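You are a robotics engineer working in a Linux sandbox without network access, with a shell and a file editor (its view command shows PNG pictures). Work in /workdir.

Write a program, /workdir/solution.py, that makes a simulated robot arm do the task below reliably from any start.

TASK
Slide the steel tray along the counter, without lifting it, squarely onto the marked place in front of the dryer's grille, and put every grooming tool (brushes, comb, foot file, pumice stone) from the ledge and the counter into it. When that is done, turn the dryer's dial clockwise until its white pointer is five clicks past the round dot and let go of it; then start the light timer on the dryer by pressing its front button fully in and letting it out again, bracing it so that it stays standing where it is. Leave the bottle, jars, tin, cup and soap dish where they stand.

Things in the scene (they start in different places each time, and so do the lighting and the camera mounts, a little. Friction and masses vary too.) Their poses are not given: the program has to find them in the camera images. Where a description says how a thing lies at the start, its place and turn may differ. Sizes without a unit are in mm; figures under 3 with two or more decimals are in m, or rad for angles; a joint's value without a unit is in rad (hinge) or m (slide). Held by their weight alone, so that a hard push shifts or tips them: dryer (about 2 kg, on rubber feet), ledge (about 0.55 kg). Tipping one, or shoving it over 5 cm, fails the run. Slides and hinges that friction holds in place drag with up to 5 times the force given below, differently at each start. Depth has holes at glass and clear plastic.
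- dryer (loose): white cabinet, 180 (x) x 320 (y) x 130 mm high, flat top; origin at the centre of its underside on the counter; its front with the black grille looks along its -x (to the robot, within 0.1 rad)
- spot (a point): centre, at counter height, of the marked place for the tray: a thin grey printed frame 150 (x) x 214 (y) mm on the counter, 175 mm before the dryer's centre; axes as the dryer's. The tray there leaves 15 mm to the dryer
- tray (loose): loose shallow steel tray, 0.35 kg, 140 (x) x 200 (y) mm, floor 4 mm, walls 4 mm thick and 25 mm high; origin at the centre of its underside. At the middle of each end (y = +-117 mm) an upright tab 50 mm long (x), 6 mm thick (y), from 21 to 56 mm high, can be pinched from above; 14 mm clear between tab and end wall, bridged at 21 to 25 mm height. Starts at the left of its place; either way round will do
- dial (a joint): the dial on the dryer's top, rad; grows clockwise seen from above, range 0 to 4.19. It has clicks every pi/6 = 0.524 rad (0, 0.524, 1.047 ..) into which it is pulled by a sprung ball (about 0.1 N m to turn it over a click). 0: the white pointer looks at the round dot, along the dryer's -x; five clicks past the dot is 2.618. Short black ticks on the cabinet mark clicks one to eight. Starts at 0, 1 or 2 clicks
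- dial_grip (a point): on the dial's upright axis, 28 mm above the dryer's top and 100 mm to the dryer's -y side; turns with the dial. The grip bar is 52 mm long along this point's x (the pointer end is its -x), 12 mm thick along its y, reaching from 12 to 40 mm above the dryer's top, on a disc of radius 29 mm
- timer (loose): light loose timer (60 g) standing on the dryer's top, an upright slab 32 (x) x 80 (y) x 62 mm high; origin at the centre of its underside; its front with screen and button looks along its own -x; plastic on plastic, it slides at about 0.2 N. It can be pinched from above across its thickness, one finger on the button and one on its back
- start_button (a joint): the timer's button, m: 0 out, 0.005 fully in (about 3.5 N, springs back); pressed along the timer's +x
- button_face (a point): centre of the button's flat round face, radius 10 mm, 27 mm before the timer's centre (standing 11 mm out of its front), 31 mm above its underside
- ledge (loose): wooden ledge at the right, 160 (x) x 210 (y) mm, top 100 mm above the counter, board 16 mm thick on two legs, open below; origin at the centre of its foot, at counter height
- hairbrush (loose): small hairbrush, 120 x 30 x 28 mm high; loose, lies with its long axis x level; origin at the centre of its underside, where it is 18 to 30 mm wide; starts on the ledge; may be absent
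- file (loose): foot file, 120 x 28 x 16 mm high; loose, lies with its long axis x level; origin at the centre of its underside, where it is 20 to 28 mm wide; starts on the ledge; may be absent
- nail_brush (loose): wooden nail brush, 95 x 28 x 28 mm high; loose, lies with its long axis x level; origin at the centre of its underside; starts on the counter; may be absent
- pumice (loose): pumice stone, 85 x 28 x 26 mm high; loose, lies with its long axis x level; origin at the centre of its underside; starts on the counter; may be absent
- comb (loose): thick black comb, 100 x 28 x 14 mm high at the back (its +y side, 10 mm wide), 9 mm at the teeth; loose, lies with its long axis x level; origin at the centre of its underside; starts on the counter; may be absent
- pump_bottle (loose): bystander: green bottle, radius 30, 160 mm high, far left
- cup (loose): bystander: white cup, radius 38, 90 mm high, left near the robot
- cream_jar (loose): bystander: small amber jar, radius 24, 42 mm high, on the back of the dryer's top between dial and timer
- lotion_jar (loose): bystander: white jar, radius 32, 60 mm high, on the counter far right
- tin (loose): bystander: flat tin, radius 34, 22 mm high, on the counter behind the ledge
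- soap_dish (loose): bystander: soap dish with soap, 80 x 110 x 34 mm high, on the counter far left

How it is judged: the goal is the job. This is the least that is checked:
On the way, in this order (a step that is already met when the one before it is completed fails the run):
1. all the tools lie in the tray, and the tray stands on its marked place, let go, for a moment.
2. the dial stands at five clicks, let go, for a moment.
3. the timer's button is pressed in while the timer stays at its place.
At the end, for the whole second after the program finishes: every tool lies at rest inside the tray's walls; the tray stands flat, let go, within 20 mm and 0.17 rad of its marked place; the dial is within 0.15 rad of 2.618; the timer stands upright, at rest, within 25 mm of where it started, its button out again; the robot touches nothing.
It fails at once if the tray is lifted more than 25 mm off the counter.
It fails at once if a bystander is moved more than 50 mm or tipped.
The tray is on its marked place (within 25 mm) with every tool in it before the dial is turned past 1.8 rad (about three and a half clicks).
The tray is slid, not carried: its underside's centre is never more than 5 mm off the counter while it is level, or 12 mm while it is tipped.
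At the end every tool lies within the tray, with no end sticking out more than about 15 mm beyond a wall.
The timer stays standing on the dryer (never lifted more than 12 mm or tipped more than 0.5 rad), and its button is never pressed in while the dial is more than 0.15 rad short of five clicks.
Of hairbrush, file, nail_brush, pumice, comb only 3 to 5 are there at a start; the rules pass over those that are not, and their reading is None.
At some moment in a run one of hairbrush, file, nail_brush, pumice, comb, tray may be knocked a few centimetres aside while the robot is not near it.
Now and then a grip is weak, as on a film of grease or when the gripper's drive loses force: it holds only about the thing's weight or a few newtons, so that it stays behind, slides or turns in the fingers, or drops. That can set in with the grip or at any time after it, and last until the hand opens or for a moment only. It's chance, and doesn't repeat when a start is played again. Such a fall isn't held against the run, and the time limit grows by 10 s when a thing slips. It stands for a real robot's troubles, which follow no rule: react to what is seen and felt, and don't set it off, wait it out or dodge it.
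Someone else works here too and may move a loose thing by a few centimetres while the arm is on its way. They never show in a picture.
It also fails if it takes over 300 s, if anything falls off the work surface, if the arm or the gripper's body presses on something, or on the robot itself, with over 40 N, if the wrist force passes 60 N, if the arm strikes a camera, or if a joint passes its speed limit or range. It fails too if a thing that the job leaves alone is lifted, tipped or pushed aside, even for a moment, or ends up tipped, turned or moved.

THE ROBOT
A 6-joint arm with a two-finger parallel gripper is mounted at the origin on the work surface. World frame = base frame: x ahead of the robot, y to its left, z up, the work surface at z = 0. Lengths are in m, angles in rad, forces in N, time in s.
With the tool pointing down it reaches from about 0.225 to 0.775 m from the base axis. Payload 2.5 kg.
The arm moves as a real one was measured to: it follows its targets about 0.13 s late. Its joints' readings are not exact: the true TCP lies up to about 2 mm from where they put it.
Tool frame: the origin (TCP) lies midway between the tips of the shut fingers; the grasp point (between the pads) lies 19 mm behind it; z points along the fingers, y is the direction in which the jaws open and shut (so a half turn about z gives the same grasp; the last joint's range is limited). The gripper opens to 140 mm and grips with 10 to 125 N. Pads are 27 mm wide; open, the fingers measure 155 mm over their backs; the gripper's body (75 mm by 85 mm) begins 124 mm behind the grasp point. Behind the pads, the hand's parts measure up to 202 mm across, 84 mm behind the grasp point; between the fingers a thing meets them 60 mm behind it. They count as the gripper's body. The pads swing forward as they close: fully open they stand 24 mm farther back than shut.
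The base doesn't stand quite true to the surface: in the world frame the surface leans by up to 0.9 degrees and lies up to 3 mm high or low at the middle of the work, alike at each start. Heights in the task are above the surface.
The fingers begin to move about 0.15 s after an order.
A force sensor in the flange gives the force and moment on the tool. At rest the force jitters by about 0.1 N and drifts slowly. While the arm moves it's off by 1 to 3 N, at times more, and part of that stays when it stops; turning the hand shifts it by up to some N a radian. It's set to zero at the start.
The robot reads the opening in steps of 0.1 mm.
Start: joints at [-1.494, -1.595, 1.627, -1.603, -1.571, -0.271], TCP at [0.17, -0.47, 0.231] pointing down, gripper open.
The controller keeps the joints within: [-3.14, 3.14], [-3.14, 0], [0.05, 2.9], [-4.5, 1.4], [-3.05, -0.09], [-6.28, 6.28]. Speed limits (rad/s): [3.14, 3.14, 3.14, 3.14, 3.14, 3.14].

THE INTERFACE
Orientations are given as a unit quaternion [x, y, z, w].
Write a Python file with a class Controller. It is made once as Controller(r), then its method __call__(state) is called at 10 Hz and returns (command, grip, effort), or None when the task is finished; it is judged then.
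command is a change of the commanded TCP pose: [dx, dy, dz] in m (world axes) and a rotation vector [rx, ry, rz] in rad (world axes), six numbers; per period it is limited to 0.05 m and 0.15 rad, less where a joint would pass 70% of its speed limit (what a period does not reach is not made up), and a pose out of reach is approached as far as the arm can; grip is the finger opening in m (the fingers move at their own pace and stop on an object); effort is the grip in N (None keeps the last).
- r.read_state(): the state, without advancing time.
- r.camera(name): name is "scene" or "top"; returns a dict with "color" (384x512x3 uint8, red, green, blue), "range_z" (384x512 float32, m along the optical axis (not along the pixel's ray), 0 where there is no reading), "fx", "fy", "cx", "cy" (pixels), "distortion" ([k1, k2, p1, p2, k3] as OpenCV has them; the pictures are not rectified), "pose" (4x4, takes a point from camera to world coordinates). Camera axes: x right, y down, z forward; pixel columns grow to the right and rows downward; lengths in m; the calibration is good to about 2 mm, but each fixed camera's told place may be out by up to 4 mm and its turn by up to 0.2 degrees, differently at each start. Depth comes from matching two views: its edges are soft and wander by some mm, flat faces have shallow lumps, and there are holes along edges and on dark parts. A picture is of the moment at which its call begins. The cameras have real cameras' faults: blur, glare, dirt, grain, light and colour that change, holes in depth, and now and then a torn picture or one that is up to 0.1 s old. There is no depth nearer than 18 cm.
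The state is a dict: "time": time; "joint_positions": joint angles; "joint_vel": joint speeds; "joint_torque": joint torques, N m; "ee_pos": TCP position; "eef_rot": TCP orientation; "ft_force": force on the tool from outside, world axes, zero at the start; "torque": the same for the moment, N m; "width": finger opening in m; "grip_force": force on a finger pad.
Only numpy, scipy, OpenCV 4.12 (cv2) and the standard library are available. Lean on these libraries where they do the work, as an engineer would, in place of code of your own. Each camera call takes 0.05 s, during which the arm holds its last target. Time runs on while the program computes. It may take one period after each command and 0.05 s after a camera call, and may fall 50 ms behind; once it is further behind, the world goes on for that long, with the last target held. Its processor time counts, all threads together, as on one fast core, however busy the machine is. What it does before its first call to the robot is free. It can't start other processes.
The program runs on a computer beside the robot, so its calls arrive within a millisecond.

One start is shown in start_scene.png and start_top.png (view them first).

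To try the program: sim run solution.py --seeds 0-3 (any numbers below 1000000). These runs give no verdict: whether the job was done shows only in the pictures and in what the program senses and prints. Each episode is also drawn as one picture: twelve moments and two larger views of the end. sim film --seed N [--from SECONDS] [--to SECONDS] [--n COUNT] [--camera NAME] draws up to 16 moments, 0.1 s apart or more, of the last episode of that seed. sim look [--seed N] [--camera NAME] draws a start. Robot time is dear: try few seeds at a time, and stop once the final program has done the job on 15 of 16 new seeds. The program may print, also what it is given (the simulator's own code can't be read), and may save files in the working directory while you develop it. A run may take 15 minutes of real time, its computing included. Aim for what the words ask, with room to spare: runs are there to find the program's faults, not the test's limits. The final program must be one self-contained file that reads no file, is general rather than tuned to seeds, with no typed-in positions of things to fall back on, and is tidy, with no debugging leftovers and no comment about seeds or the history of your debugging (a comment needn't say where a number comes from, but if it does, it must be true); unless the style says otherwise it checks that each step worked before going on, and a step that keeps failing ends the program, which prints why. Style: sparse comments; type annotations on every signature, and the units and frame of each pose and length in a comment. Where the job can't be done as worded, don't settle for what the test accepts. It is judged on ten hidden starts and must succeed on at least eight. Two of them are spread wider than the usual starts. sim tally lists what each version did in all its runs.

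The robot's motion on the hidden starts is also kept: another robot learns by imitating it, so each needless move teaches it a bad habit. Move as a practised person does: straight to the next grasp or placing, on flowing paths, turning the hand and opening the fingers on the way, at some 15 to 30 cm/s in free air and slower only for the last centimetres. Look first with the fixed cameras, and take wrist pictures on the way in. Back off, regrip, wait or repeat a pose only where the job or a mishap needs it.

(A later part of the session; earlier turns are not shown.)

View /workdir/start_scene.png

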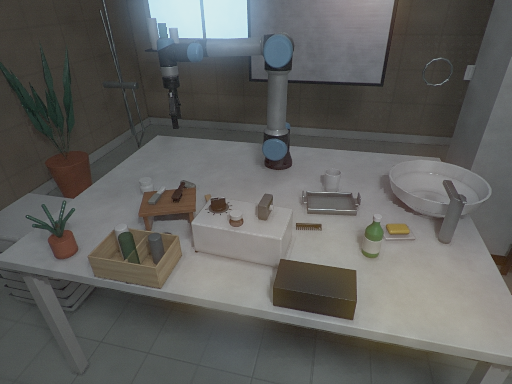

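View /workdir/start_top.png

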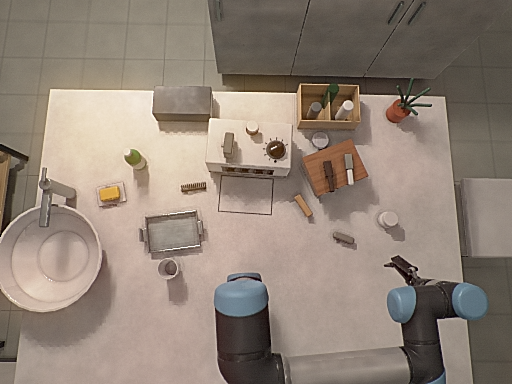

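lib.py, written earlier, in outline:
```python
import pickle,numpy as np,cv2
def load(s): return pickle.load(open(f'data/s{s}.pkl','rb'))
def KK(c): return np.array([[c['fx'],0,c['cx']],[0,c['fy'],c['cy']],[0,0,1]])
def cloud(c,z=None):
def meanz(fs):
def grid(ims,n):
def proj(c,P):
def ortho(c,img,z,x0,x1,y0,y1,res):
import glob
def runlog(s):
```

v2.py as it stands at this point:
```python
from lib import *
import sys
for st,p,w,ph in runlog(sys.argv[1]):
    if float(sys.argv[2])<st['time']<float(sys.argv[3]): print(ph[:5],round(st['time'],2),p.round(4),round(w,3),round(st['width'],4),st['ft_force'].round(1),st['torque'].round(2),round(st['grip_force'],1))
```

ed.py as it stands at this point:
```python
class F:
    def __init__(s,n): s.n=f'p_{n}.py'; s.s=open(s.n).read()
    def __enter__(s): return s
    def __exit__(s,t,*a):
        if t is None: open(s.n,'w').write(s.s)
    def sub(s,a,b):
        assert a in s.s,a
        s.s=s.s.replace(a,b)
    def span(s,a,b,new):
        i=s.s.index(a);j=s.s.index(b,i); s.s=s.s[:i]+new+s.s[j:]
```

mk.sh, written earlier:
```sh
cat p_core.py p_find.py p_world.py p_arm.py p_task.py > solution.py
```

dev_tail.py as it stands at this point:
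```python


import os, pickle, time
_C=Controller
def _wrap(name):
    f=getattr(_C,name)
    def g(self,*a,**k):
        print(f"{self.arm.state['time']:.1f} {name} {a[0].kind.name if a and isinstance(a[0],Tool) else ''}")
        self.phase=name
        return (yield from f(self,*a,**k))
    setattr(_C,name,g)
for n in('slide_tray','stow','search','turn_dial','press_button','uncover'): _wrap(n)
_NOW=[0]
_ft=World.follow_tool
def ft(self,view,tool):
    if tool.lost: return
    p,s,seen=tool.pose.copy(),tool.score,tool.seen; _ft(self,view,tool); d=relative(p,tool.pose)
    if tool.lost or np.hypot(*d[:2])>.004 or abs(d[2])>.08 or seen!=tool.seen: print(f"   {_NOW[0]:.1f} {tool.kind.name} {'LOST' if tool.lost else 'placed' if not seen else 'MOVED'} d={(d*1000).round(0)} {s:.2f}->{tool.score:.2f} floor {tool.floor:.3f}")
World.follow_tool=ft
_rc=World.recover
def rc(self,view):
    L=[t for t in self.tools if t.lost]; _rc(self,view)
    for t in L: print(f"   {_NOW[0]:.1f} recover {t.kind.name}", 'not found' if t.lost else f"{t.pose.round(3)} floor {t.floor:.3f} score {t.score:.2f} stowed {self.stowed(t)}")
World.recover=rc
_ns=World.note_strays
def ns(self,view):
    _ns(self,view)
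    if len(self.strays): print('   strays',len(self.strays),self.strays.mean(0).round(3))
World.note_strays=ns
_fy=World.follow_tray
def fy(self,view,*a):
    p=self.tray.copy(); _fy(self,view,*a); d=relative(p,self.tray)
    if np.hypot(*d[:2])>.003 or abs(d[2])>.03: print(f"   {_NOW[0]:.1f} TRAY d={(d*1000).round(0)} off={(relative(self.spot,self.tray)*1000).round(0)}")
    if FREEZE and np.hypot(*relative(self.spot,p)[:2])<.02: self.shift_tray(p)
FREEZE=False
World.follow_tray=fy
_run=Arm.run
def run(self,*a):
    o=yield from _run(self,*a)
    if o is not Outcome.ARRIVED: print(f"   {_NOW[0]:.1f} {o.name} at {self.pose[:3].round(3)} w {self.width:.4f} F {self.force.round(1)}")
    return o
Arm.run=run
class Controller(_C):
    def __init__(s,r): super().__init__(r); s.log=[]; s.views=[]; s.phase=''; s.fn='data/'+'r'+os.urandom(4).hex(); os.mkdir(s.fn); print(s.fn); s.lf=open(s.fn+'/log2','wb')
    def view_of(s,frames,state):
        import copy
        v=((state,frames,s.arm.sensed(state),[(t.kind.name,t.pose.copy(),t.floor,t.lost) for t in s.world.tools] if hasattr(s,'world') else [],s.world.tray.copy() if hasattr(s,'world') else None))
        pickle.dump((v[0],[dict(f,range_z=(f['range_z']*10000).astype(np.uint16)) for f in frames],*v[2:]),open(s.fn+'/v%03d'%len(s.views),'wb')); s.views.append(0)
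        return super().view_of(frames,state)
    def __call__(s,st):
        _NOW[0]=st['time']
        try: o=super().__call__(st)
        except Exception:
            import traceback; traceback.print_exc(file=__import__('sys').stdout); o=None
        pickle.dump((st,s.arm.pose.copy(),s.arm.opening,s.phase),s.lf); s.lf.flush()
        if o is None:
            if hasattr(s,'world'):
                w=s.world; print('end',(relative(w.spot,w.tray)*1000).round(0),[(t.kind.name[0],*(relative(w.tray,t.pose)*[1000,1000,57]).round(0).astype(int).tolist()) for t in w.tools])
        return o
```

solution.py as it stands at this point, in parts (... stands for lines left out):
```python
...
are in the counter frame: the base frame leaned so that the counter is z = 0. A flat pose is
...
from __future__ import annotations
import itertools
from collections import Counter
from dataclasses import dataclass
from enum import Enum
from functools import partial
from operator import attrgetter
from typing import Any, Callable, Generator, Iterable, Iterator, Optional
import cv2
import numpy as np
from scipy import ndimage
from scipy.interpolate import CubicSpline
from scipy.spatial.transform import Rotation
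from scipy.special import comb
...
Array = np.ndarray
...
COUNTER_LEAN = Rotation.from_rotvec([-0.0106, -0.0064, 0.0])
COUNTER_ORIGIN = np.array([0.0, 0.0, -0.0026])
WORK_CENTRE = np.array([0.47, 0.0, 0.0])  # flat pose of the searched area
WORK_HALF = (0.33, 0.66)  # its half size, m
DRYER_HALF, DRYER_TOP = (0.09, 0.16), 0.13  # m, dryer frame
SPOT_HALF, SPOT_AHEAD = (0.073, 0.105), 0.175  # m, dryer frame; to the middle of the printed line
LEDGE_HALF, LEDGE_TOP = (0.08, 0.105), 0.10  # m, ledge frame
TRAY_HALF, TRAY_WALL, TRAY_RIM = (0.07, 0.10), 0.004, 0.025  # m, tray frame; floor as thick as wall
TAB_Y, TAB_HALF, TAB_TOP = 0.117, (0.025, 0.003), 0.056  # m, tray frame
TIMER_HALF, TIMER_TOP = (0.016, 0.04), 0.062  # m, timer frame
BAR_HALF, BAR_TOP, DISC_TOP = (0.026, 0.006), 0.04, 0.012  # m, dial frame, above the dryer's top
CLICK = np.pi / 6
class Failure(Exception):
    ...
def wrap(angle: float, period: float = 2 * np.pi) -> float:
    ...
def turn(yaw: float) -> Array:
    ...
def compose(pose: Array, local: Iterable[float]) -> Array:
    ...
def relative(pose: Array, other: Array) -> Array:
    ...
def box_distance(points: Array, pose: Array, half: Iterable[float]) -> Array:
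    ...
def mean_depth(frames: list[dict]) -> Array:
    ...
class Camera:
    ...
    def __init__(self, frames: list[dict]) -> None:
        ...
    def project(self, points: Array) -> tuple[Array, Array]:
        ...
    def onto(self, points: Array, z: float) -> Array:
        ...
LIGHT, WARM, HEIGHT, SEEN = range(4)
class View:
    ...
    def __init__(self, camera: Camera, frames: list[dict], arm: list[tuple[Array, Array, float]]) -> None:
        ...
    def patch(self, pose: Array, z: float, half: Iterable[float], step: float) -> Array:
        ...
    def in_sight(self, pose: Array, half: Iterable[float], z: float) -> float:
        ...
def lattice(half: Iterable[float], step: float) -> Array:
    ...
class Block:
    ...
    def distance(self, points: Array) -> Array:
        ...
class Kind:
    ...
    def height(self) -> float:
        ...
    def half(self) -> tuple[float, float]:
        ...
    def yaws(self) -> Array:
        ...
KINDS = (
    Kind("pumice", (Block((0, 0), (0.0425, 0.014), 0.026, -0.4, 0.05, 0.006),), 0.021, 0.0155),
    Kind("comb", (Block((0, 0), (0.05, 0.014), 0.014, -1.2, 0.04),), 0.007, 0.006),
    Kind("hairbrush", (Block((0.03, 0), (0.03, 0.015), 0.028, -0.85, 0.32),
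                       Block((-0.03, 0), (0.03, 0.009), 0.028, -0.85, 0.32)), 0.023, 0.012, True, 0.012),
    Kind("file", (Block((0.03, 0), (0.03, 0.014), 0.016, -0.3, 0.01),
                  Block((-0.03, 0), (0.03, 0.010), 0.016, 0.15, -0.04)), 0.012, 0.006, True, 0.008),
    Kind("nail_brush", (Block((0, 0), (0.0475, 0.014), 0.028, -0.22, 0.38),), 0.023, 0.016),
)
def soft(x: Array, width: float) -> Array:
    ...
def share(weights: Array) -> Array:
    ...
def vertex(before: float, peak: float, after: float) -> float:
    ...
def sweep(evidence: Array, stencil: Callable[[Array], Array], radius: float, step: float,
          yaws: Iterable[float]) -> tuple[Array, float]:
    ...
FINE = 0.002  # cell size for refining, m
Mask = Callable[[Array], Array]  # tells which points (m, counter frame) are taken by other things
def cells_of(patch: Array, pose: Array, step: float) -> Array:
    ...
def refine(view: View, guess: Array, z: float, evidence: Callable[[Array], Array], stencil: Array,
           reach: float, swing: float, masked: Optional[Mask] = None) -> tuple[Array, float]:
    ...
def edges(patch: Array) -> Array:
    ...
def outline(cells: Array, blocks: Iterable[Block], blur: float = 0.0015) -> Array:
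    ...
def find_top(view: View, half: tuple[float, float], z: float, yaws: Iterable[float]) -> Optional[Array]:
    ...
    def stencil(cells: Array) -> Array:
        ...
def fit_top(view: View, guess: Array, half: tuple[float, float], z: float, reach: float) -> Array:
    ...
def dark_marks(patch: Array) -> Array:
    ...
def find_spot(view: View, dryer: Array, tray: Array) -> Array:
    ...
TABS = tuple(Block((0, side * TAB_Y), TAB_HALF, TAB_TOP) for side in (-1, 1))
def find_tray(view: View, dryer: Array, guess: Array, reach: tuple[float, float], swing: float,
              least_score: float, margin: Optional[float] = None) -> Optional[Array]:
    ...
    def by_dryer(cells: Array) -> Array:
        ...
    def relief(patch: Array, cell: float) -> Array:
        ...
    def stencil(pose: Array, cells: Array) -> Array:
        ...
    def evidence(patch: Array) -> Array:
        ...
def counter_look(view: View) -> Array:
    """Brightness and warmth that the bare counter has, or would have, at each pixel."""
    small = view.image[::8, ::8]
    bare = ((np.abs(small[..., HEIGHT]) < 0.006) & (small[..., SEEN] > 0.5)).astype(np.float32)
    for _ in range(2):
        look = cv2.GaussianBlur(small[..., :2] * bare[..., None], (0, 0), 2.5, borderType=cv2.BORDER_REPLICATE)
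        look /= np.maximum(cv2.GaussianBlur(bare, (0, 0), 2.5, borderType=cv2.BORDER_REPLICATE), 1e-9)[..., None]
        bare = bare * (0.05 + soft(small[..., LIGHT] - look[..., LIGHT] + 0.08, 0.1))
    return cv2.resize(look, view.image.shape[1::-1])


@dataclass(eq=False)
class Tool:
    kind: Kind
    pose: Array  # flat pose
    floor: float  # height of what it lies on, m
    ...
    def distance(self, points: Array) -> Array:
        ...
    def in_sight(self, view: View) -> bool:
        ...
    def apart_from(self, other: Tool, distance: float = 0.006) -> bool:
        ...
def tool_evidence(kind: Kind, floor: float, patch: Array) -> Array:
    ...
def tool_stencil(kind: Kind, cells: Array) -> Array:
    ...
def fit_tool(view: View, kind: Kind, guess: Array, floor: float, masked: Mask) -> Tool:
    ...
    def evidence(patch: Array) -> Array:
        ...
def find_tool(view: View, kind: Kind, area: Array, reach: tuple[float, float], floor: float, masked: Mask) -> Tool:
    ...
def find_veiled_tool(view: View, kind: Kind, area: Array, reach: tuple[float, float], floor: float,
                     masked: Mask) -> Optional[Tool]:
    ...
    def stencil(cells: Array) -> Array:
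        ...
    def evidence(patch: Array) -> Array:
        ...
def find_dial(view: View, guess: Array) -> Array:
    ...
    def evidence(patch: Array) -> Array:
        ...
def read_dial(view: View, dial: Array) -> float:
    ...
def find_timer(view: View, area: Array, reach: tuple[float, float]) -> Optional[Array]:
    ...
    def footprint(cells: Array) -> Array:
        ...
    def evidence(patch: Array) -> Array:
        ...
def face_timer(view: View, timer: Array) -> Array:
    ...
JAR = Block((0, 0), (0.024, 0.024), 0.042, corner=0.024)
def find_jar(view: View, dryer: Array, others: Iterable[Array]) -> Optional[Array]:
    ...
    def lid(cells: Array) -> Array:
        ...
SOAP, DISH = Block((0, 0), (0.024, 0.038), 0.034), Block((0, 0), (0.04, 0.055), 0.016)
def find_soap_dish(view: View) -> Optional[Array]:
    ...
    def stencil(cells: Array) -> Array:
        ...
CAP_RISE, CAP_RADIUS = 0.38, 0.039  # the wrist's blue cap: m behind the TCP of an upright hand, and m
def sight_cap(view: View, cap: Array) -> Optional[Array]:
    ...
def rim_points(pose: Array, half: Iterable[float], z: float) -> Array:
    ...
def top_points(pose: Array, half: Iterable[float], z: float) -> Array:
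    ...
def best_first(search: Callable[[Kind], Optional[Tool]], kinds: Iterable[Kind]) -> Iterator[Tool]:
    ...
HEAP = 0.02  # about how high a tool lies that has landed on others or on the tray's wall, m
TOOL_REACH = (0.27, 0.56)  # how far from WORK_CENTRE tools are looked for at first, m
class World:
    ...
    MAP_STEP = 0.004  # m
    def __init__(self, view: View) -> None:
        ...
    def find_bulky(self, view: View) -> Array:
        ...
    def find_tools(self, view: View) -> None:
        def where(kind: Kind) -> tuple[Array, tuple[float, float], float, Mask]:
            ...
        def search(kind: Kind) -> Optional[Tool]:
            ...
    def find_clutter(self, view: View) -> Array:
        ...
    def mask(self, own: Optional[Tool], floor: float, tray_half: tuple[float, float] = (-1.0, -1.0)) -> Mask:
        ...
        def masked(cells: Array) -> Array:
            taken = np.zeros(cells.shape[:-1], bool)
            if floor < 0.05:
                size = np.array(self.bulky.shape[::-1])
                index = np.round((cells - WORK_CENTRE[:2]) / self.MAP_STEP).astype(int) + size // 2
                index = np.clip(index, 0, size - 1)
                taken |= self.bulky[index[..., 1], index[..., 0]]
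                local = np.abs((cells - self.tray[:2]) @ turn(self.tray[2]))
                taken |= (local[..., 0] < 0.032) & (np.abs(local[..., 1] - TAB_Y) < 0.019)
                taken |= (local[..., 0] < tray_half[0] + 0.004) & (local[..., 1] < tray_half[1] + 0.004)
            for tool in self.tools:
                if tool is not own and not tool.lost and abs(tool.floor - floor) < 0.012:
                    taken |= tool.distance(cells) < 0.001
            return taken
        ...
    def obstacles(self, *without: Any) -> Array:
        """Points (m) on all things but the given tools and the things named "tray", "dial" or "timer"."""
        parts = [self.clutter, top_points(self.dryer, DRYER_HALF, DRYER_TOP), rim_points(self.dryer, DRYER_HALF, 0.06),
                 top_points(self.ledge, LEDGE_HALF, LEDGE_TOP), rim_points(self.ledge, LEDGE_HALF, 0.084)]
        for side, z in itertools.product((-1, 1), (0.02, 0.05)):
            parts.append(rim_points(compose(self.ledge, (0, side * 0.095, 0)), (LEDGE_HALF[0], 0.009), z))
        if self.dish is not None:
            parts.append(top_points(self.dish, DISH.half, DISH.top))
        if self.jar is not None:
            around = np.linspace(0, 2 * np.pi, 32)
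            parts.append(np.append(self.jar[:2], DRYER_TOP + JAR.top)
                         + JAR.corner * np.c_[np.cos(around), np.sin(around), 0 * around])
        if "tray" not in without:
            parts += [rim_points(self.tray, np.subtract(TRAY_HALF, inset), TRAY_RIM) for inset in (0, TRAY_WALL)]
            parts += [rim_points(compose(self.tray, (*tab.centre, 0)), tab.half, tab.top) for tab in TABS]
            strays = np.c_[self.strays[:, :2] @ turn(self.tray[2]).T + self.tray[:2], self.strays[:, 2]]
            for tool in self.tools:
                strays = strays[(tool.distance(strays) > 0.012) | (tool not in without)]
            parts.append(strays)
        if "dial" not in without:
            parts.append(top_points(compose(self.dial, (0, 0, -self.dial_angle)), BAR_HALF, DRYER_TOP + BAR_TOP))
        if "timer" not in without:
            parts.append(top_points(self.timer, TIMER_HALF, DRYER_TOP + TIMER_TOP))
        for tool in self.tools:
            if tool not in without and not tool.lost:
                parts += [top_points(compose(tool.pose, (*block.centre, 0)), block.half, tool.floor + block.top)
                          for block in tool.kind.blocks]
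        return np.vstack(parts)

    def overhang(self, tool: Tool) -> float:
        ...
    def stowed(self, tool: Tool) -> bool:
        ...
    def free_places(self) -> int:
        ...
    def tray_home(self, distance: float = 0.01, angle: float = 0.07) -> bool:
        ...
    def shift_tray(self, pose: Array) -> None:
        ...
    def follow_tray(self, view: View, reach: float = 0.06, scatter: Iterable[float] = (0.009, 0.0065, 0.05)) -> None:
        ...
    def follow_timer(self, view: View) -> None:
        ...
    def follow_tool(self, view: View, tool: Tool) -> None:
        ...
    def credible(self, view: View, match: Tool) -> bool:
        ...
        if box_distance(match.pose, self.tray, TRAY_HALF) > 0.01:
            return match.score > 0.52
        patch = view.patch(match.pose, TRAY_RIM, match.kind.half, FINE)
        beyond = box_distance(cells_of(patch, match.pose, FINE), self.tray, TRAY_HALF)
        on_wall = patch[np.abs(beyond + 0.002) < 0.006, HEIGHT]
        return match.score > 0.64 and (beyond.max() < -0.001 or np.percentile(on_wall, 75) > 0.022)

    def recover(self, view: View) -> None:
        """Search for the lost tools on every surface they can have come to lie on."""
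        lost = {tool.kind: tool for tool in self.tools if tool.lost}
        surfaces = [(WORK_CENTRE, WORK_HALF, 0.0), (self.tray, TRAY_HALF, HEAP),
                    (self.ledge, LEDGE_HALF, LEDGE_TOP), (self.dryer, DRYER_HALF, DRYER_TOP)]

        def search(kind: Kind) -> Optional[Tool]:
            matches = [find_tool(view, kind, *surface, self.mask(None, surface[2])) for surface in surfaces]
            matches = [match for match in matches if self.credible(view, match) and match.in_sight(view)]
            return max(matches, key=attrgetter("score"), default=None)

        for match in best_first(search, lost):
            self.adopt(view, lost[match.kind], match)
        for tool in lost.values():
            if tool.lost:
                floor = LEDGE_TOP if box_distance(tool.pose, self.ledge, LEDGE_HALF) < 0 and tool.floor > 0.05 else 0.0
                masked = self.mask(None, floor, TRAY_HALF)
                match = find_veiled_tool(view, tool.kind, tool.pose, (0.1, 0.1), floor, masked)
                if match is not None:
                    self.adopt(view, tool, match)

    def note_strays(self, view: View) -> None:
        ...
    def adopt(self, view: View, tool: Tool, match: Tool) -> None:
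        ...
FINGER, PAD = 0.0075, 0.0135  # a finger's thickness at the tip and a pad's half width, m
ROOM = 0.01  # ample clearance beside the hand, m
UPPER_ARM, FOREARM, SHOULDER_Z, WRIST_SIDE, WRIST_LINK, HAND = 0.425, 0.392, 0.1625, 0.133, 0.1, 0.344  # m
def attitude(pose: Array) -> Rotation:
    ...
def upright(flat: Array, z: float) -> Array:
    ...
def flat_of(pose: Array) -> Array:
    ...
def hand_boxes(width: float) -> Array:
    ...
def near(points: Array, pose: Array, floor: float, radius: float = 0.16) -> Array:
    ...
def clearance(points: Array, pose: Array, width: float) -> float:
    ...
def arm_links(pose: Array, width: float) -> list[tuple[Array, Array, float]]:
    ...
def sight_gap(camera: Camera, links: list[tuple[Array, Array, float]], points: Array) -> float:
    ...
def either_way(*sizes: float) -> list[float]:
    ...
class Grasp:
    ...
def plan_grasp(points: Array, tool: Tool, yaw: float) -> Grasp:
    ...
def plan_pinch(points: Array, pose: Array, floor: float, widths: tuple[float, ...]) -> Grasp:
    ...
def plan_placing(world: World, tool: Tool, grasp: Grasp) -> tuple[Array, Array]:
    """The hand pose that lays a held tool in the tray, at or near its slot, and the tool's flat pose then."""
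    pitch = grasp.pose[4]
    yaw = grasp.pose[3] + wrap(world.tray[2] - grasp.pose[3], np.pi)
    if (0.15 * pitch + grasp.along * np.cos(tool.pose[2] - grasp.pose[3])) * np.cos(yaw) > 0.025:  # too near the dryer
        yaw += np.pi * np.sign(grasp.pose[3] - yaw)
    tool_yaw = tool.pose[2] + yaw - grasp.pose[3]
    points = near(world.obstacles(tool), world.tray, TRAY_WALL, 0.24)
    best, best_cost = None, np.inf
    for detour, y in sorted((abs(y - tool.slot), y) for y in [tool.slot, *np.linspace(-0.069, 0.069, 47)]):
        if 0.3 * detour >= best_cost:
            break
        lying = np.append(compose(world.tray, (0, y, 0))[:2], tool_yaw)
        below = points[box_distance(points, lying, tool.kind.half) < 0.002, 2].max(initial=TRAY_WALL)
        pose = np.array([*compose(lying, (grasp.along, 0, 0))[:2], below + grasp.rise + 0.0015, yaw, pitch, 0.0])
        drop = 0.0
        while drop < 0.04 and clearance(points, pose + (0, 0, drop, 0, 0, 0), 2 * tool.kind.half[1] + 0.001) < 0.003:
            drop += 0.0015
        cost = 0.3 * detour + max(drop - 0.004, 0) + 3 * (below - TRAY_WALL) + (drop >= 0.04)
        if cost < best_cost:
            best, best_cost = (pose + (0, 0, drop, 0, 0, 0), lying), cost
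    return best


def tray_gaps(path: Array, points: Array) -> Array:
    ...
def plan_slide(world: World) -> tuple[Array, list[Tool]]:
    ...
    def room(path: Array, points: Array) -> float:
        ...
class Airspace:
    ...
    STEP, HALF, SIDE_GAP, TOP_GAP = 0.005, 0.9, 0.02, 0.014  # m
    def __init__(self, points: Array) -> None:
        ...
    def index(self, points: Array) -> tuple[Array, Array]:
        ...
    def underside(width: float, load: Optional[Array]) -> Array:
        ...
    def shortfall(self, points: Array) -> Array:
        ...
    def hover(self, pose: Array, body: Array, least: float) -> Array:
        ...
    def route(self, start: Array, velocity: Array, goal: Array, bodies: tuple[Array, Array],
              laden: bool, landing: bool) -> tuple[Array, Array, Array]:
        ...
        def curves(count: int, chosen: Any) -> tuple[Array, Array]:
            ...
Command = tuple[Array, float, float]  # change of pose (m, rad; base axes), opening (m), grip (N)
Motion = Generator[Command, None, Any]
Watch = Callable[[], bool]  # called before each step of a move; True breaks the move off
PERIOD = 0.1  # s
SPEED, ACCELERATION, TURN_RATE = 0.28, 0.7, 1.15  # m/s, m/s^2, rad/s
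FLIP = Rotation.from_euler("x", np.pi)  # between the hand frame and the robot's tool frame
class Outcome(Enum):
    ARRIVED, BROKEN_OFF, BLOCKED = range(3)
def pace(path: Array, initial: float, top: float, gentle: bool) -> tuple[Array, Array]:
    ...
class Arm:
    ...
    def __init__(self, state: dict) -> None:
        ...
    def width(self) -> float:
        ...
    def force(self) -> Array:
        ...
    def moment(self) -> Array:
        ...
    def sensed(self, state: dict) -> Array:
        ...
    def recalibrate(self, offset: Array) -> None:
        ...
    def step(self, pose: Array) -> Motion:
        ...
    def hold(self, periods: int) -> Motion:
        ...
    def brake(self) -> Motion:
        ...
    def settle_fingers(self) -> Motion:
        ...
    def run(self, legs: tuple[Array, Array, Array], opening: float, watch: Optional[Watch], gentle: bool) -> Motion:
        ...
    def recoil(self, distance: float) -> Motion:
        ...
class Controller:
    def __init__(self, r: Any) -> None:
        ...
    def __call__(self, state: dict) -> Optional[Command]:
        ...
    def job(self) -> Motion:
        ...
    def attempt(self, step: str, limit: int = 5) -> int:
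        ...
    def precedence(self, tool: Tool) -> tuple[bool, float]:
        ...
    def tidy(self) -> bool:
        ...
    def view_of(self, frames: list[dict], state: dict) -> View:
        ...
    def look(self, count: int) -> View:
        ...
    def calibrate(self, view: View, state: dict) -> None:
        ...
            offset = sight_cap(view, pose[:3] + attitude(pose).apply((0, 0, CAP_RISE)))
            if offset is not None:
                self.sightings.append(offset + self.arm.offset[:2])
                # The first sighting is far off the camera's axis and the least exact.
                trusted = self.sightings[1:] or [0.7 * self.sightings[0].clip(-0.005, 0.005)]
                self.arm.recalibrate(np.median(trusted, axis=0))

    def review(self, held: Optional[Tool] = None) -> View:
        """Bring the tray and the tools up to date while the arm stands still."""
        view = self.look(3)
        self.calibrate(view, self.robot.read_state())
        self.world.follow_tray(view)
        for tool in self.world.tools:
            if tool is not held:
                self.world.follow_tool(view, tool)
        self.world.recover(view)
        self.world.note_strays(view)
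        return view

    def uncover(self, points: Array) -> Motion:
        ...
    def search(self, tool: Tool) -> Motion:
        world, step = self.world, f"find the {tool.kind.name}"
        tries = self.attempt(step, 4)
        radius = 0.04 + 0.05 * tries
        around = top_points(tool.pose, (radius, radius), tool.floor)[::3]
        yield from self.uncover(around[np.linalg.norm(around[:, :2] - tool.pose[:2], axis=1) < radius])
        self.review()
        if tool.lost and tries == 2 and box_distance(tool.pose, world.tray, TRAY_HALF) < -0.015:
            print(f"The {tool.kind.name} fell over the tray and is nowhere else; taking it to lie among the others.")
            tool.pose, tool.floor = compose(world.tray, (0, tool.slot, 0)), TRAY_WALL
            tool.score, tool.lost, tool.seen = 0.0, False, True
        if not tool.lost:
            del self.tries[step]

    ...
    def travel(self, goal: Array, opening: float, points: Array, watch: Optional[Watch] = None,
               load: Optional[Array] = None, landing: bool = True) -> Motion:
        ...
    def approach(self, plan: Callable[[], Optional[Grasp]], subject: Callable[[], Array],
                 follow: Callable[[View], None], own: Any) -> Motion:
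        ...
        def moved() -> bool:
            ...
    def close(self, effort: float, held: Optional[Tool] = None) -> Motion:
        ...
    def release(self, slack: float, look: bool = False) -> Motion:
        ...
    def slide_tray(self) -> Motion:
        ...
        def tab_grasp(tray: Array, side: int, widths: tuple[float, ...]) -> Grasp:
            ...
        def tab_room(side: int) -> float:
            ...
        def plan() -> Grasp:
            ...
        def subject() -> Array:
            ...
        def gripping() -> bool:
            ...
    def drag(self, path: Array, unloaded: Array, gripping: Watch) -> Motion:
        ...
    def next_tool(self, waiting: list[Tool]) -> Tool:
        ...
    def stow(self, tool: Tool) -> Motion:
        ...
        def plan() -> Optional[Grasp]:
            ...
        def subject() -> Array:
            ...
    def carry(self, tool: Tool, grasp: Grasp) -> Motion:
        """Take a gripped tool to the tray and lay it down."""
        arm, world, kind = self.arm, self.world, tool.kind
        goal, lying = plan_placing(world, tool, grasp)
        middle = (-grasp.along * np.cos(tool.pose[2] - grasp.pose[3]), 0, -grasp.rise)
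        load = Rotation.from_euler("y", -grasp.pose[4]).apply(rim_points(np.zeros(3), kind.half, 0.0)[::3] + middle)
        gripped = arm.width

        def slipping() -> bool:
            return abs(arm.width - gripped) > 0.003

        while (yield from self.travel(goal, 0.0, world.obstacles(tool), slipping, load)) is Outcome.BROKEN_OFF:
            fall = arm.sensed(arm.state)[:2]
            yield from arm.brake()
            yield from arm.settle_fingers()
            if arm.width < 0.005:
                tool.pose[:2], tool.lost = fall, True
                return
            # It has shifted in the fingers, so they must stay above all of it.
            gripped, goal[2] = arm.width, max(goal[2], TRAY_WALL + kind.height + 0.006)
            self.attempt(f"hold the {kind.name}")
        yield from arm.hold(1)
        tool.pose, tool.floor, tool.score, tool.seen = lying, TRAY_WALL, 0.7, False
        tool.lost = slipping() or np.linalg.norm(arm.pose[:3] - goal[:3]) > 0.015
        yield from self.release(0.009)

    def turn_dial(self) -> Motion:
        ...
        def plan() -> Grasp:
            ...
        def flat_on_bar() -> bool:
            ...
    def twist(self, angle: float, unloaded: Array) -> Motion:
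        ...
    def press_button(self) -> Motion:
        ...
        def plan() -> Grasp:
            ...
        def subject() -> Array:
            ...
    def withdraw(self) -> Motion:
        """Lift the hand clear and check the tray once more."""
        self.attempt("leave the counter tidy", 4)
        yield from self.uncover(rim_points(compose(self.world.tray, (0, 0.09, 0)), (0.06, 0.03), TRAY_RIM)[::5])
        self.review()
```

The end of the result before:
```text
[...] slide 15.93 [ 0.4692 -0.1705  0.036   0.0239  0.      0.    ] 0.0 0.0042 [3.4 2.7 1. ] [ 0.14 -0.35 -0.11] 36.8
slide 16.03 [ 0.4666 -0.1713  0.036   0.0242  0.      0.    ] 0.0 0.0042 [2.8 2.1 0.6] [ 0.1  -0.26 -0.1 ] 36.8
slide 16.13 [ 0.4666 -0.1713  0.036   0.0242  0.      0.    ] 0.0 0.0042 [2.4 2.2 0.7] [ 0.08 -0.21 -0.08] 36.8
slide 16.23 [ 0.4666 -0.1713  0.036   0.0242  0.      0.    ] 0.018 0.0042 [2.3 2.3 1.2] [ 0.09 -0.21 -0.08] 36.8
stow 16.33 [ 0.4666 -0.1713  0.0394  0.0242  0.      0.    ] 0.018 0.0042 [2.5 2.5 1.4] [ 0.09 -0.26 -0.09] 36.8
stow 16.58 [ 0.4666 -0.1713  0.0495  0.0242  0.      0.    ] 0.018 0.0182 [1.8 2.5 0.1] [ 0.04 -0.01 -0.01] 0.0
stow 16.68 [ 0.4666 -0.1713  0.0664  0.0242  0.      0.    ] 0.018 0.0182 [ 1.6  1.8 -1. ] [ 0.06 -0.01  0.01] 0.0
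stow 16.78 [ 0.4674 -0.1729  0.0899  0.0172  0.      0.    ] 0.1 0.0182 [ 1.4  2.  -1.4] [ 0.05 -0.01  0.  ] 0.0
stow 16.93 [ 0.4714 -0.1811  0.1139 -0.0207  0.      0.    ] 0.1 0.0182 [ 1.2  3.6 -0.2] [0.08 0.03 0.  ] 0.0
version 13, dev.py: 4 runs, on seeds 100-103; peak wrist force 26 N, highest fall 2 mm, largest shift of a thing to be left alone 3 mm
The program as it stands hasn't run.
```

```bash
cd /workdir && cat > v7.py <<'E'
from lib import *
import sys
for s in sys.argv[1:]:
    print(s,[(round(st['time'],1),ph[:5],st['ft_force'].round().tolist()) for st,p,w,ph in runlog(s) if np.linalg.norm(st['ft_force'])>9])
E
python3 v7.py 100 101 102 103; python3 v2.py 102 23 24.8; cat > v8.py <<'E'
from lib import *
import sys
o=[]
for a in sys.argv[1:]:
    s,t=a.split(':');V=runviews(s)
    st,fr,pose,tools,tray=min(V,key=lambda v:abs(v[0]['time']-float(t)))
    im=np.mean([f['color'] for f in fr],0).astype(np.uint8)[...,::-1]; im=np.clip(im*(170/np.median(im[200:260,150:200])),0,255).astype(np.uint8)
    im=ortho(fr[0],im,.05,.3,.85,-.45,.45,.0013); o.append(cv2.putText(im,f"{s}:{st['time']:.1f}",(5,25),0,.8,(0,0,255),2))
cv2.imwrite('a.png',grid(o,2))
E
python3 v8.py 102:0 102:11.7 102:17.8 102:26.3
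```

View /workdir/a.png

```text
100 [(22.7, 'stow', [-3.0, 4.0, 25.0]), (22.8, 'stow', [-5.0, 4.0, 27.0])]
101 [(4.9, 'slide', [-5.0, -3.0, 12.0])]
102 []
103 [(15.6, 'stow', [-5.0, 2.0, 13.0]), (15.7, 'stow', [-4.0, 2.0, 17.0]), (27.9, 'stow', [-4.0, 2.0, 13.0])]
stow 23.12 [ 0.6386 -0.046   0.1611 -0.2363 -0.62    0.    ] 0.1 0.1 [-0.8  0.1  0.1] [ 0.27  1.06 -0.02] 0.0
stow 23.22 [ 0.6441 -0.0473  0.1532 -0.2363 -0.62    0.    ] 0.1 0.1 [-0.7 -0.5  0.7] [ 0.29  1.08 -0.01] 0.0
stow 23.37 [ 0.648  -0.0483  0.1476 -0.2363 -0.62    0.    ] 0.1 0.1 [0.1 0.8 0.5] [ 0.28  1.09 -0.  ] 0.0
stow 23.47 [ 0.6507 -0.0489  0.1437 -0.2363 -0.62    0.    ] 0.1 0.1 [ 0.2 -0.3 -0.5] [ 0.29  1.09 -0.01] 0.0
stow 23.57 [ 0.6519 -0.0492  0.142  -0.2363 -0.62    0.    ] 0.1 0.1 [ 0.3 -0.6 -0.5] [ 0.29  1.08 -0.02] 0.0
stow 23.67 [ 0.6519 -0.0492  0.142  -0.2363 -0.62    0.    ] 0.0 0.1 [ 0.1  0.4 -0.4] [ 0.29  1.09 -0.02] 0.0
stow 23.77 [ 0.6519 -0.0492  0.142  -0.2363 -0.62    0.    ] 0.0 0.1 [-0.5 -0.2 -0.5] [ 0.29  1.09 -0.01] 0.0
stow 23.87 [ 0.6519 -0.0492  0.142  -0.2363 -0.62    0.    ] 0.0 0.0901 [ 0.   0.  -0.3] [ 0.29  1.09 -0.01] 0.0
stow 24.12 [ 0.6519 -0.0492  0.142  -0.2363 -0.62    0.    ] 0.0 0.0277 [ 0.1 -0.4 -0.2] [ 0.28  1.1  -0.01] 0.0
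stow 24.22 [ 0.6519 -0.0492  0.142  -0.2363 -0.62    0.    ] 0.0 0.0085 [-0.  -0.4 -0.3] [-0.05  0.97 -0.28] 10.1
stow 24.32 [ 0.6499 -0.0487  0.1448 -0.2363 -0.62    0.    ] 0.0 0.0083 [-0.6 -3.3  0.2] [-0.58  1.16 -0.72] 10.0
stow 24.42 [ 0.6499 -0.0487  0.1448 -0.2363 -0.62    0.    ] 0.0 0.0052 [-3.2  6.   0.5] [1.58 1.96 0.73] 8.2
stow 24.52 [ 0.6499 -0.0487  0.1448 -0.2363 -0.62    0.    ] 0.0 0.0001 [ 0.7  2.5 -3.4] [1.27 1.74 0.6 ] 2.7
uncov 24.62 [ 0.6479 -0.0482  0.1477 -0.2363 -0.62    0.    ] 0.0 0.0 [ 0.   1.5 -2.3] [1.04 1.58 0.47] 1.5
uncov 24.72 [ 0.6422 -0.0468  0.156  -0.2363 -0.62    0.    ] 0.0 0.0 [ 0.8  0.6 -1.4] [0.62 1.24 0.21] 0.6
```

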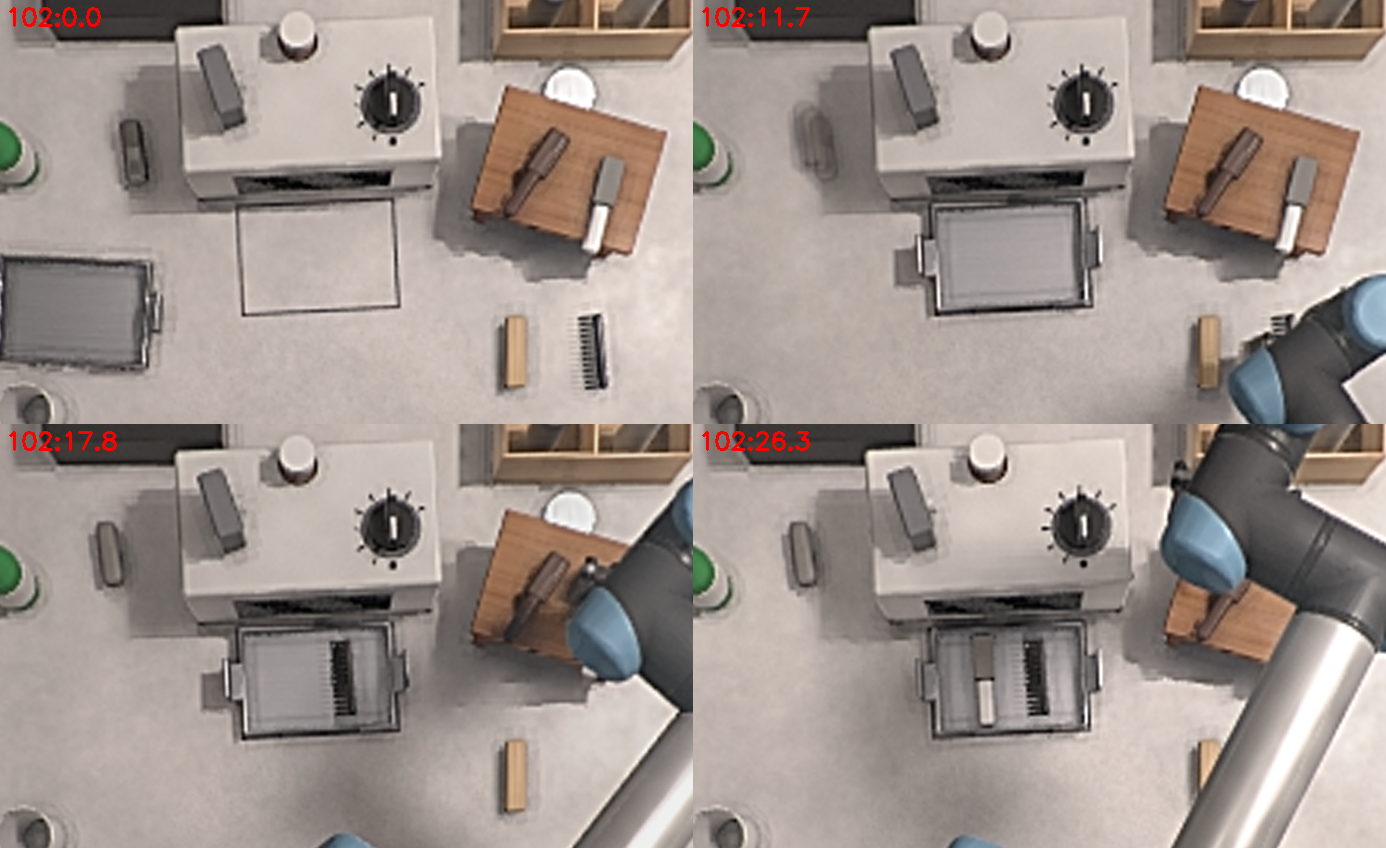

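```bash
cd /workdir && python3 v2.py 100 22 23.2; python3 v2.py 103 15 16; python3 v2.py 103 27.3 28.2;  python3 v2.py 101 4.2 5.6; python3 v2.py 103 4 6.3
```

```text
stow 22.08 [ 0.4705 -0.0022  0.0341  0.0242  0.      0.    ] 0.0 0.027 [1.8 2.8 1.2] [ 0.18 -0.09  0.01] 15.3
stow 22.18 [ 0.4705 -0.0022  0.0238  0.0242  0.      0.    ] 0.0 0.027 [1.5 2.9 0. ] [ 0.19 -0.11 -0.  ] 15.3
stow 22.28 [ 0.4705 -0.0022  0.0165  0.0242  0.      0.    ] 0.0 0.027 [ 2.2  1.1 -0.6] [ 0.08 -0.04  0.  ] 15.3
stow 22.38 [ 0.4705 -0.0022  0.0114  0.0242  0.      0.    ] 0.0 0.027 [1.9 1.5 0. ] [ 0.06 -0.03  0.  ] 15.3
stow 22.48 [ 0.4705 -0.0022  0.009   0.0242  0.      0.    ] 0.0 0.027 [ 1.5  2.2 -0.6] [ 0.06 -0.01  0.  ] 15.3
stow 22.58 [ 0.4705 -0.0022  0.009   0.0242  0.      0.    ] 0.0 0.027 [1.7 2.1 1.6] [ 0.04 -0.01 -0.  ] 15.4
stow 22.68 [ 0.4705 -0.0022  0.009   0.0242  0.      0.    ] 0.036 0.027 [-3.5  3.7 25.3] [ 0.56  1.95 -0.08] 17.3
stow 22.78 [ 0.4705 -0.0022  0.009   0.0242  0.      0.    ] 0.036 0.027 [-5.4  3.8 27.2] [ 0.64  2.38 -0.11] 17.5
stow 22.88 [ 0.4705 -0.0022  0.009   0.0242  0.      0.    ] 0.036 0.035 [1.4 2.2 0.5] [0.05 0.04 0.  ] 0.0
stow 22.98 [ 0.4705 -0.0022  0.0123  0.0242  0.      0.    ] 0.036 0.0359 [2.2 2.2 0.5] [ 0.05 -0.01  0.01] 0.0
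stow 23.08 [ 0.4705 -0.0022  0.0222  0.0242  0.      0.    ] 0.036 0.0359 [1.6 2.  0.5] [ 0.05 -0.    0.  ] 0.0
stow 23.18 [ 0.4705 -0.0022  0.0386  0.0242  0.      0.    ] 0.036 0.0359 [ 1.3  2.3 -0.8] [ 0.05  0.   -0.  ] 0.0
stow 15.01 [0.4889 0.0288 0.0338 0.0239 0.     0.    ] 0.0 0.0268 [ 1.   2.6 -1.4] [ 0.18 -0.08 -0.  ] 15.6
stow 15.11 [0.4889 0.0288 0.0236 0.0239 0.     0.    ] 0.0 0.0268 [-0.3  2.2 -0.5] [ 0.17 -0.11 -0.01] 15.6
stow 15.21 [0.4889 0.0288 0.0164 0.0239 0.     0.    ] 0.0 0.0268 [-1.7  1.2 -0.3] [ 0.1   0.01 -0.01] 15.6
stow 15.31 [0.4889 0.0288 0.0114 0.0239 0.     0.    ] 0.0 0.0268 [-0.6  1.7 -1.3] [0.12 0.03 0.01] 15.6
stow 15.41 [0.4889 0.0288 0.009  0.0239 0.     0.    ] 0.0 0.0268 [-1.1  1.1 -0.2] [ 0.08  0.06 -0.01] 15.6
stow 15.51 [0.4889 0.0288 0.009  0.0239 0.     0.    ] 0.0 0.0268 [-0.8  1.5 -0.4] [ 0.08  0.03 -0.01] 15.6
stow 15.61 [0.4889 0.0288 0.009  0.0239 0.     0.    ] 0.036 0.0268 [-4.7  1.6 12.9] [0.23 0.93 0.  ] 17.0
stow 15.71 [0.4889 0.0288 0.009  0.0239 0.     0.    ] 0.036 0.0268 [-4.1  2.  17.2] [0.39 1.13 0.  ] 17.3
stow 15.81 [0.4889 0.0288 0.009  0.0239 0.     0.    ] 0.036 0.0349 [-0.2  1.5 -0.4] [0.1  0.05 0.01] 0.0
stow 15.91 [0.4889 0.0288 0.0123 0.0239 0.     0.    ] 0.036 0.0358 [-0.4  1.5 -0.2] [0.09 0.02 0.01] 0.0
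stow 27.35 [0.4998 0.0731 0.0265 0.0239 0.     0.    ] 0.0 0.0294 [ 0.6  3.  -1.6] [0.14 0.02 0.01] 12.6
stow 27.45 [0.4998 0.0731 0.0217 0.0239 0.     0.    ] 0.0 0.0294 [-1.   2.6 -0.9] [ 0.12  0.05 -0.01] 12.6
stow 27.55 [0.4998 0.0731 0.0195 0.0239 0.     0.    ] 0.0 0.0294 [-1.7  2.2 -1.4] [ 0.1   0.05 -0.  ] 12.6
stow 27.65 [0.4998 0.0731 0.0195 0.0239 0.     0.    ] 0.0 0.0294 [-1.2  2.  -1.9] [ 0.1   0.05 -0.01] 12.6
stow 27.75 [0.4998 0.0731 0.0195 0.0239 0.     0.    ] 0.038 0.0294 [-2.2  1.2  3.2] [ 0.06  0.23 -0.  ] 13.1
stow 27.85 [0.4998 0.0731 0.0195 0.0239 0.     0.    ] 0.038 0.0294 [-4.4  1.8 12.6] [ 0.13  1.05 -0.01] 13.8
stow 27.95 [0.4998 0.0731 0.0195 0.0239 0.     0.    ] 0.038 0.0374 [-1.2  1.7 -1. ] [0.11 0.07 0.  ] 0.0
stow 28.05 [0.4998 0.0731 0.0227 0.0239 0.     0.    ] 0.038 0.0383 [-0.7  1.5 -0.2] [0.1  0.03 0.  ] 0.0
slide 4.24 [ 0.3831  0.1241  0.0384 -0.0881  0.      0.    ] 0.09 0.09 [-2.1 -2.7 -0.2] [ 0.07 -0.04 -0.14] 0.0
slide 4.34 [ 0.3831  0.1241  0.036  -0.0881  0.      0.    ] 0.09 0.09 [-1.8 -1.8 -0.1] [ 0.06 -0.04 -0.12] 0.0
slide 4.44 [ 0.3831  0.1241  0.036  -0.0881  0.      0.    ] 0.0 0.09 [-2.  -2.1 -0.9] [ 0.07 -0.02 -0.13] 0.0
slide 4.54 [ 0.3831  0.1241  0.036  -0.0881  0.      0.    ] 0.0 0.09 [-2.2 -2.1 -0.1] [ 0.07 -0.03 -0.14] 0.0
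slide 4.64 [ 0.3804  0.1243  0.036  -0.0881  0.      0.    ] 0.0 0.08 [-1.7 -2.1 -0.1] [ 0.07 -0.04 -0.14] 0.0
slide 4.94 [ 0.3804  0.1243  0.036  -0.0881  0.      0.    ] 0.0 0.0054 [-4.7 -3.5 12. ] [-0.48  0.73 -0.2 ] 10.1
slide 5.04 [ 0.3804  0.1243  0.036  -0.0881  0.      0.    ] 0.0 0.004 [-2.  -2.3  2.4] [ 0.01  0.04 -0.12] 36.8
slide 5.14 [ 0.3813  0.12    0.036  -0.0875  0.      0.    ] 0.0 0.004 [-1.8 -2.1  2.9] [ 0.    0.03 -0.12] 36.8
slide 5.24 [ 0.3831  0.1115  0.036  -0.0862  0.      0.    ] 0.0 0.004 [-2.2 -0.3  2.7] [ 0.66  0.08 -0.1 ] 36.8
slide 5.34 [ 0.3862  0.0965  0.036  -0.084   0.      0.    ] 0.0 0.004 [-2.1  0.1  3.4] [ 0.65  0.09 -0.1 ] 36.8
slide 5.44 [ 0.3896  0.0805  0.036  -0.0816  0.      0.    ] 0.0 0.004 [-2.6  0.1  1.8] [ 0.73  0.14 -0.1 ] 36.8
slide 5.54 [ 0.393   0.0645  0.036  -0.0792  0.      0.    ] 0.0 0.004 [-1.5 -0.8  1.3] [ 0.61  0.1  -0.09] 36.8
slide 4.03 [ 4.156e-01  1.159e-01  1.157e-01 -3.830e-02  9.000e-04 -2.000e-04] 0.09 0.09 [-1.5  0.9 -1.3] [ 0.03  0.05 -0.03] 0.0
slide 4.13 [ 4.243e-01  1.369e-01  1.031e-01  2.200e-03  5.000e-04 -1.000e-04] 0.09 0.09 [0.9 0.4 1.4] [0.07 0.   0.01] 0.0
slide 4.23 [ 4.315e-01  1.543e-01  8.920e-02  3.500e-02  2.000e-04 -0.000e+00] 0.09 0.09 [-1.   1.1  1.1] [ 0.09  0.02 -0.  ] 0.0
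slide 4.33 [ 0.4352  0.1632  0.0751  0.0517  0.     -0.    ] 0.09 0.09 [-1.4  0.8  0.2] [ 0.13 -0.    0.  ] 0.0
slide 4.43 [0.4354 0.1638 0.0612 0.0527 0.     0.    ] 0.09 0.09 [0.  1.1 0.7] [ 0.23 -0.03  0.02] 0.0
slide 4.53 [0.434  0.1597 0.0973 0.0527 0.     0.    ] 0.09 0.09 [-0.6  1.9 -0.6] [ 0.23 -0.03 -0.  ] 0.0
slide 4.68 [0.4349 0.1583 0.0943 0.053  0.     0.    ] 0.09 0.09 [-1.2  1.7 -5.7] [ 0.15  0.05 -0.  ] 0.0
slide 4.78 [0.4384 0.1532 0.0866 0.0624 0.     0.    ] 0.09 0.09 [-0.2  2.3  3.6] [0.12 0.01 0.02] 0.0
slide 4.93 [0.4421 0.1478 0.0754 0.0942 0.     0.    ] 0.09 0.09 [-2.1  1.9  0.1] [ 0.17  0.09 -0.  ] 0.0
slide 5.03 [0.4421 0.1477 0.0609 0.0947 0.     0.    ] 0.09 0.09 [-1.8  1.2  1. ] [ 0.1   0.05 -0.01] 0.0
slide 5.18 [0.4421 0.1477 0.0507 0.0947 0.     0.    ] 0.09 0.09 [-0.3  1.3  1.6] [ 0.05 -0.01  0.01] 0.0
slide 5.28 [0.4421 0.1477 0.0435 0.0947 0.     0.    ] 0.09 0.09 [-1.  1.  0.] [ 0.09  0.03 -0.  ] 0.0
slide 5.38 [0.4421 0.1477 0.0384 0.0947 0.     0.    ] 0.09 0.09 [-1.6  2.  -0.1] [ 0.09  0.06 -0.02] 0.0
slide 5.48 [0.4421 0.1477 0.036  0.0947 0.     0.    ] 0.09 0.09 [-0.9  1.1  0.1] [ 0.08  0.04 -0.01] 0.0
slide 5.58 [0.4421 0.1477 0.036  0.0947 0.     0.    ] 0.0 0.09 [-0.6  1.2 -0.4] [0.1  0.03 0.01] 0.0
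slide 5.68 [0.4421 0.1477 0.036  0.0947 0.     0.    ] 0.0 0.09 [-1.1  1.8 -0.4] [ 0.1   0.04 -0.01] 0.0
slide 5.78 [0.4382 0.1479 0.036  0.0947 0.     0.    ] 0.0 0.08 [-1.4  2.  -0.2] [ 0.11  0.04 -0.01] 0.0
slide 6.09 [0.4382 0.1479 0.036  0.0947 0.     0.    ] 0.0 0.0045 [4.8 3.4 3.8] [ 0.29 -1.51 -0.7 ] 36.7
slide 6.19 [0.4389 0.1446 0.036  0.0936 0.     0.    ] 0.0 0.0042 [ 1.   1.9 -0.7] [ 0.19 -0.56 -0.29] 34.1
slide 6.29 [0.441  0.1357 0.036  0.0907 0.     0.    ] 0.0 0.0042 [-1.3  3.3  2. ] [ 0.49  0.11 -0.01] 34.5
```

```bash
cd /workdir && cat > e.py <<'E'
from ed import F
with F('world') as f:
    f.sub("""            for tool in self.tools:
                if tool is not own and not tool.lost and abs""","""            elif floor > LEDGE_TOP + 0.015:
                taken |= box_distance(cells, self.timer, TIMER_HALF) < 0.012
                for fixture in (self.dial, self.jar):
                    if fixture is not None:
                        taken |= np.linalg.norm(cells - fixture[:2], axis=-1) < 0.04
            for tool in self.tools:
                if tool is not own and not tool.lost and abs""")
    f.span("    def recover(","        for match in best_first(search, lost)",'''    def recover(self, view: View, reach: float) -> None:
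        """Search for each lost tool within `reach` (m), on every surface it can have come down on."""
        lost = {tool.kind: tool for tool in self.tools if tool.lost}
        surfaces = [(self.tray, TRAY_HALF, HEAP), (self.ledge, LEDGE_HALF, LEDGE_TOP), (self.dryer, DRYER_HALF, DRYER_TOP)]

        def search(kind: Kind) -> Optional[Tool]:
            last = lost[kind]
            areas = [(np.append(last.pose[:2], 0), (reach, reach), 0.0)]
            areas += [(pose, half, z) for pose, half, z in surfaces
                      if z <= last.floor + HEAP and box_distance(last.pose, pose, half) < reach]
            matches = [find_tool(view, kind, *area, self.mask(None, area[2])) for area in areas]
            matches = [match for match in matches if self.credible(view, match) and match.in_sight(view)]
            return max(matches, key=attrgetter("score"), default=None)

'''.replace("""[(self.tray, TRAY_HALF, HEAP), (self.ledge, LEDGE_HALF, LEDGE_TOP), (self.dryer""","""[(self.tray, TRAY_HALF, HEAP), (self.ledge, LEDGE_HALF, LEDGE_TOP),
                    (self.dryer"""))
with F('find') as f:
    f.sub("floor: float  # height of what it lies on, m","floor: float  # height of what it lies on or, if lost, of where it fell from, m")
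with F('arm') as f:
    f.sub("below + grasp.rise + 0.0015","below + grasp.rise + 0.003")
    f.sub("max(drop - 0.004, 0)","max(drop - 0.003, 0)")
with F('task') as f:
    f.sub('''    def review(self, held: Optional[Tool] = None) -> View:
        """Bring the tray and the tools up to date while the arm stands still."""''','''    def review(self, held: Optional[Tool] = None, reach: float = 0.12) -> View:
        """Bring the tray and the tools up to date while the arm stands still; seek lost ones within `reach` (m)."""''')
    f.sub("self.world.recover(view)","self.world.recover(view, reach)")
    f.sub("around = top_points(tool.pose, (radius, radius), tool.floor)[::3]","around = top_points(tool.pose, (radius, radius), min(tool.floor, 0.05))[::3]")
    f.sub("""< radius])
        self.review()""","""< radius])
        self.review(reach=2 * radius)""")
    f.sub("fall = arm.sensed(arm.state)[:2]","fall = arm.sensed(arm.state)")
    f.sub("tool.pose[:2], tool.lost = fall, True","tool.pose[:2], tool.floor, tool.lost = fall[:2], max(tool.floor, fall[2]), True")
    f.sub("rim_points(compose(self.world.tray, (0, 0.09, 0)), (0.06, 0.03), TRAY_RIM)[::5]","rim_points(self.world.tray, np.subtract(TRAY_HALF, 0.015), TRAY_RIM)[::5]")
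with open('dev_tail.py') as g: s=g.read()
s=s.replace("def rc(self,view):","def rc(self,view,r):").replace("_rc(self,view)","_rc(self,view,r)"); open('dev_tail.py','w').write(s)
E
python3 e.py && sh mk.sh; awk 'length>120' solution.py; cat inj.py; cat > t7.py <<'E'
from lib import *
import sys,time
exec(open('solution.py').read())
for a in sys.argv[1:]:
    s,t,name=a.split(':');V=runviews(s); c=Camera(V[0][1])
    def mk(x):
        st,fr,pose,tools,tray=x; v=View(c,fr,arm_links(pose,st['width'])); v.image[...,:2]-=counter_look(v); return v
    w=World(mk(V[0])); x=min(V,key=lambda v:abs(v[0]['time']-float(t))); w.tray=x[4]
    for k in w.tools:
        if k.kind.name==name: k.lost=True; T=k
        else:
            for n,p,fl,l in x[3]:
                if n==k.kind.name: k.pose,k.floor=p,fl
    v=mk(x); w.recover(v,.12); print(a,T.lost,T.pose.round(3),T.floor,T.score)
    # nothing on the dryer's top should look like a tool
    print([round(find_tool(v,k,w.dryer,DRYER_HALF,DRYER_TOP,w.mask(None,DRYER_TOP)).score,2) for k in KINDS])
E
python3 t7.py 102:11.7:pumice 102:17.8:pumice 100:10.1:pumice 103:19.4:nail_brush 101:16.2:hairbrush
```

```text


rng=np.random.default_rng(int.from_bytes(os.urandom(4),'little'))
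_D=Controller
class Controller(_D):
    drop=None; n=0
    def travel(s,goal,opening,points,watch=None,load=None,landing=True):
        if load is not None and s.n<3 and rng.random()<.4:
            s.n+=1; s.drop=[goal.copy(),rng.choice([.04,.07,.12,.2]),0]
        elif load is None and s.phase=='stow' and landing and s.n<3 and rng.random()<.15:
            s.n+=1; goal=goal.copy(); d=rng.choice([-.025,.025]); goal[:2]+=turn(goal[3])@(d,0); print('   INJECT offset',d)
        o=yield from super().travel(goal,opening,points,watch,load,landing)
        s.drop=None
        return o
    def __call__(s,st):
        o=super().__call__(st)
        if o is not None and s.drop and np.linalg.norm(s.arm.pose[:3]-s.drop[0][:3])<s.drop[1]+.03:
            s.drop[2]+=1
            if s.drop[2]==1: print('   INJECT drop',round(st['time'],1),s.drop[1])
            if s.drop[2]<=1: o=(o[0],.045,o[2])
        return o
102:11.7:pumice False [0.664 0.29  0.276] 0.0 0.5614067316055298
[0.2, 0.23, 0.22, 0.31, 0.22]
102:17.8:pumice False [0.687 0.312 0.099] 0.0 0.863663911819458
[0.2, 0.26, 0.22, 0.21, 0.22]
100:10.1:pumice True [ 0.388 -0.2    0.128] 0.0 0.7682183980941772
[0.25, 0.28, 0.22, 0.27, 0.23]
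103:19.4:nail_brush False [0.555 0.335 2.967] 0.0 0.897443413734436
[0.2, 0.21, 0.21, 0.25, 0.24]
101:16.2:hairbrush True [ 0.464 -0.48   5.775] 0.1 0.9185835123062134
[0.26, 0.29, 0.22, 0.24, 0.25]
```

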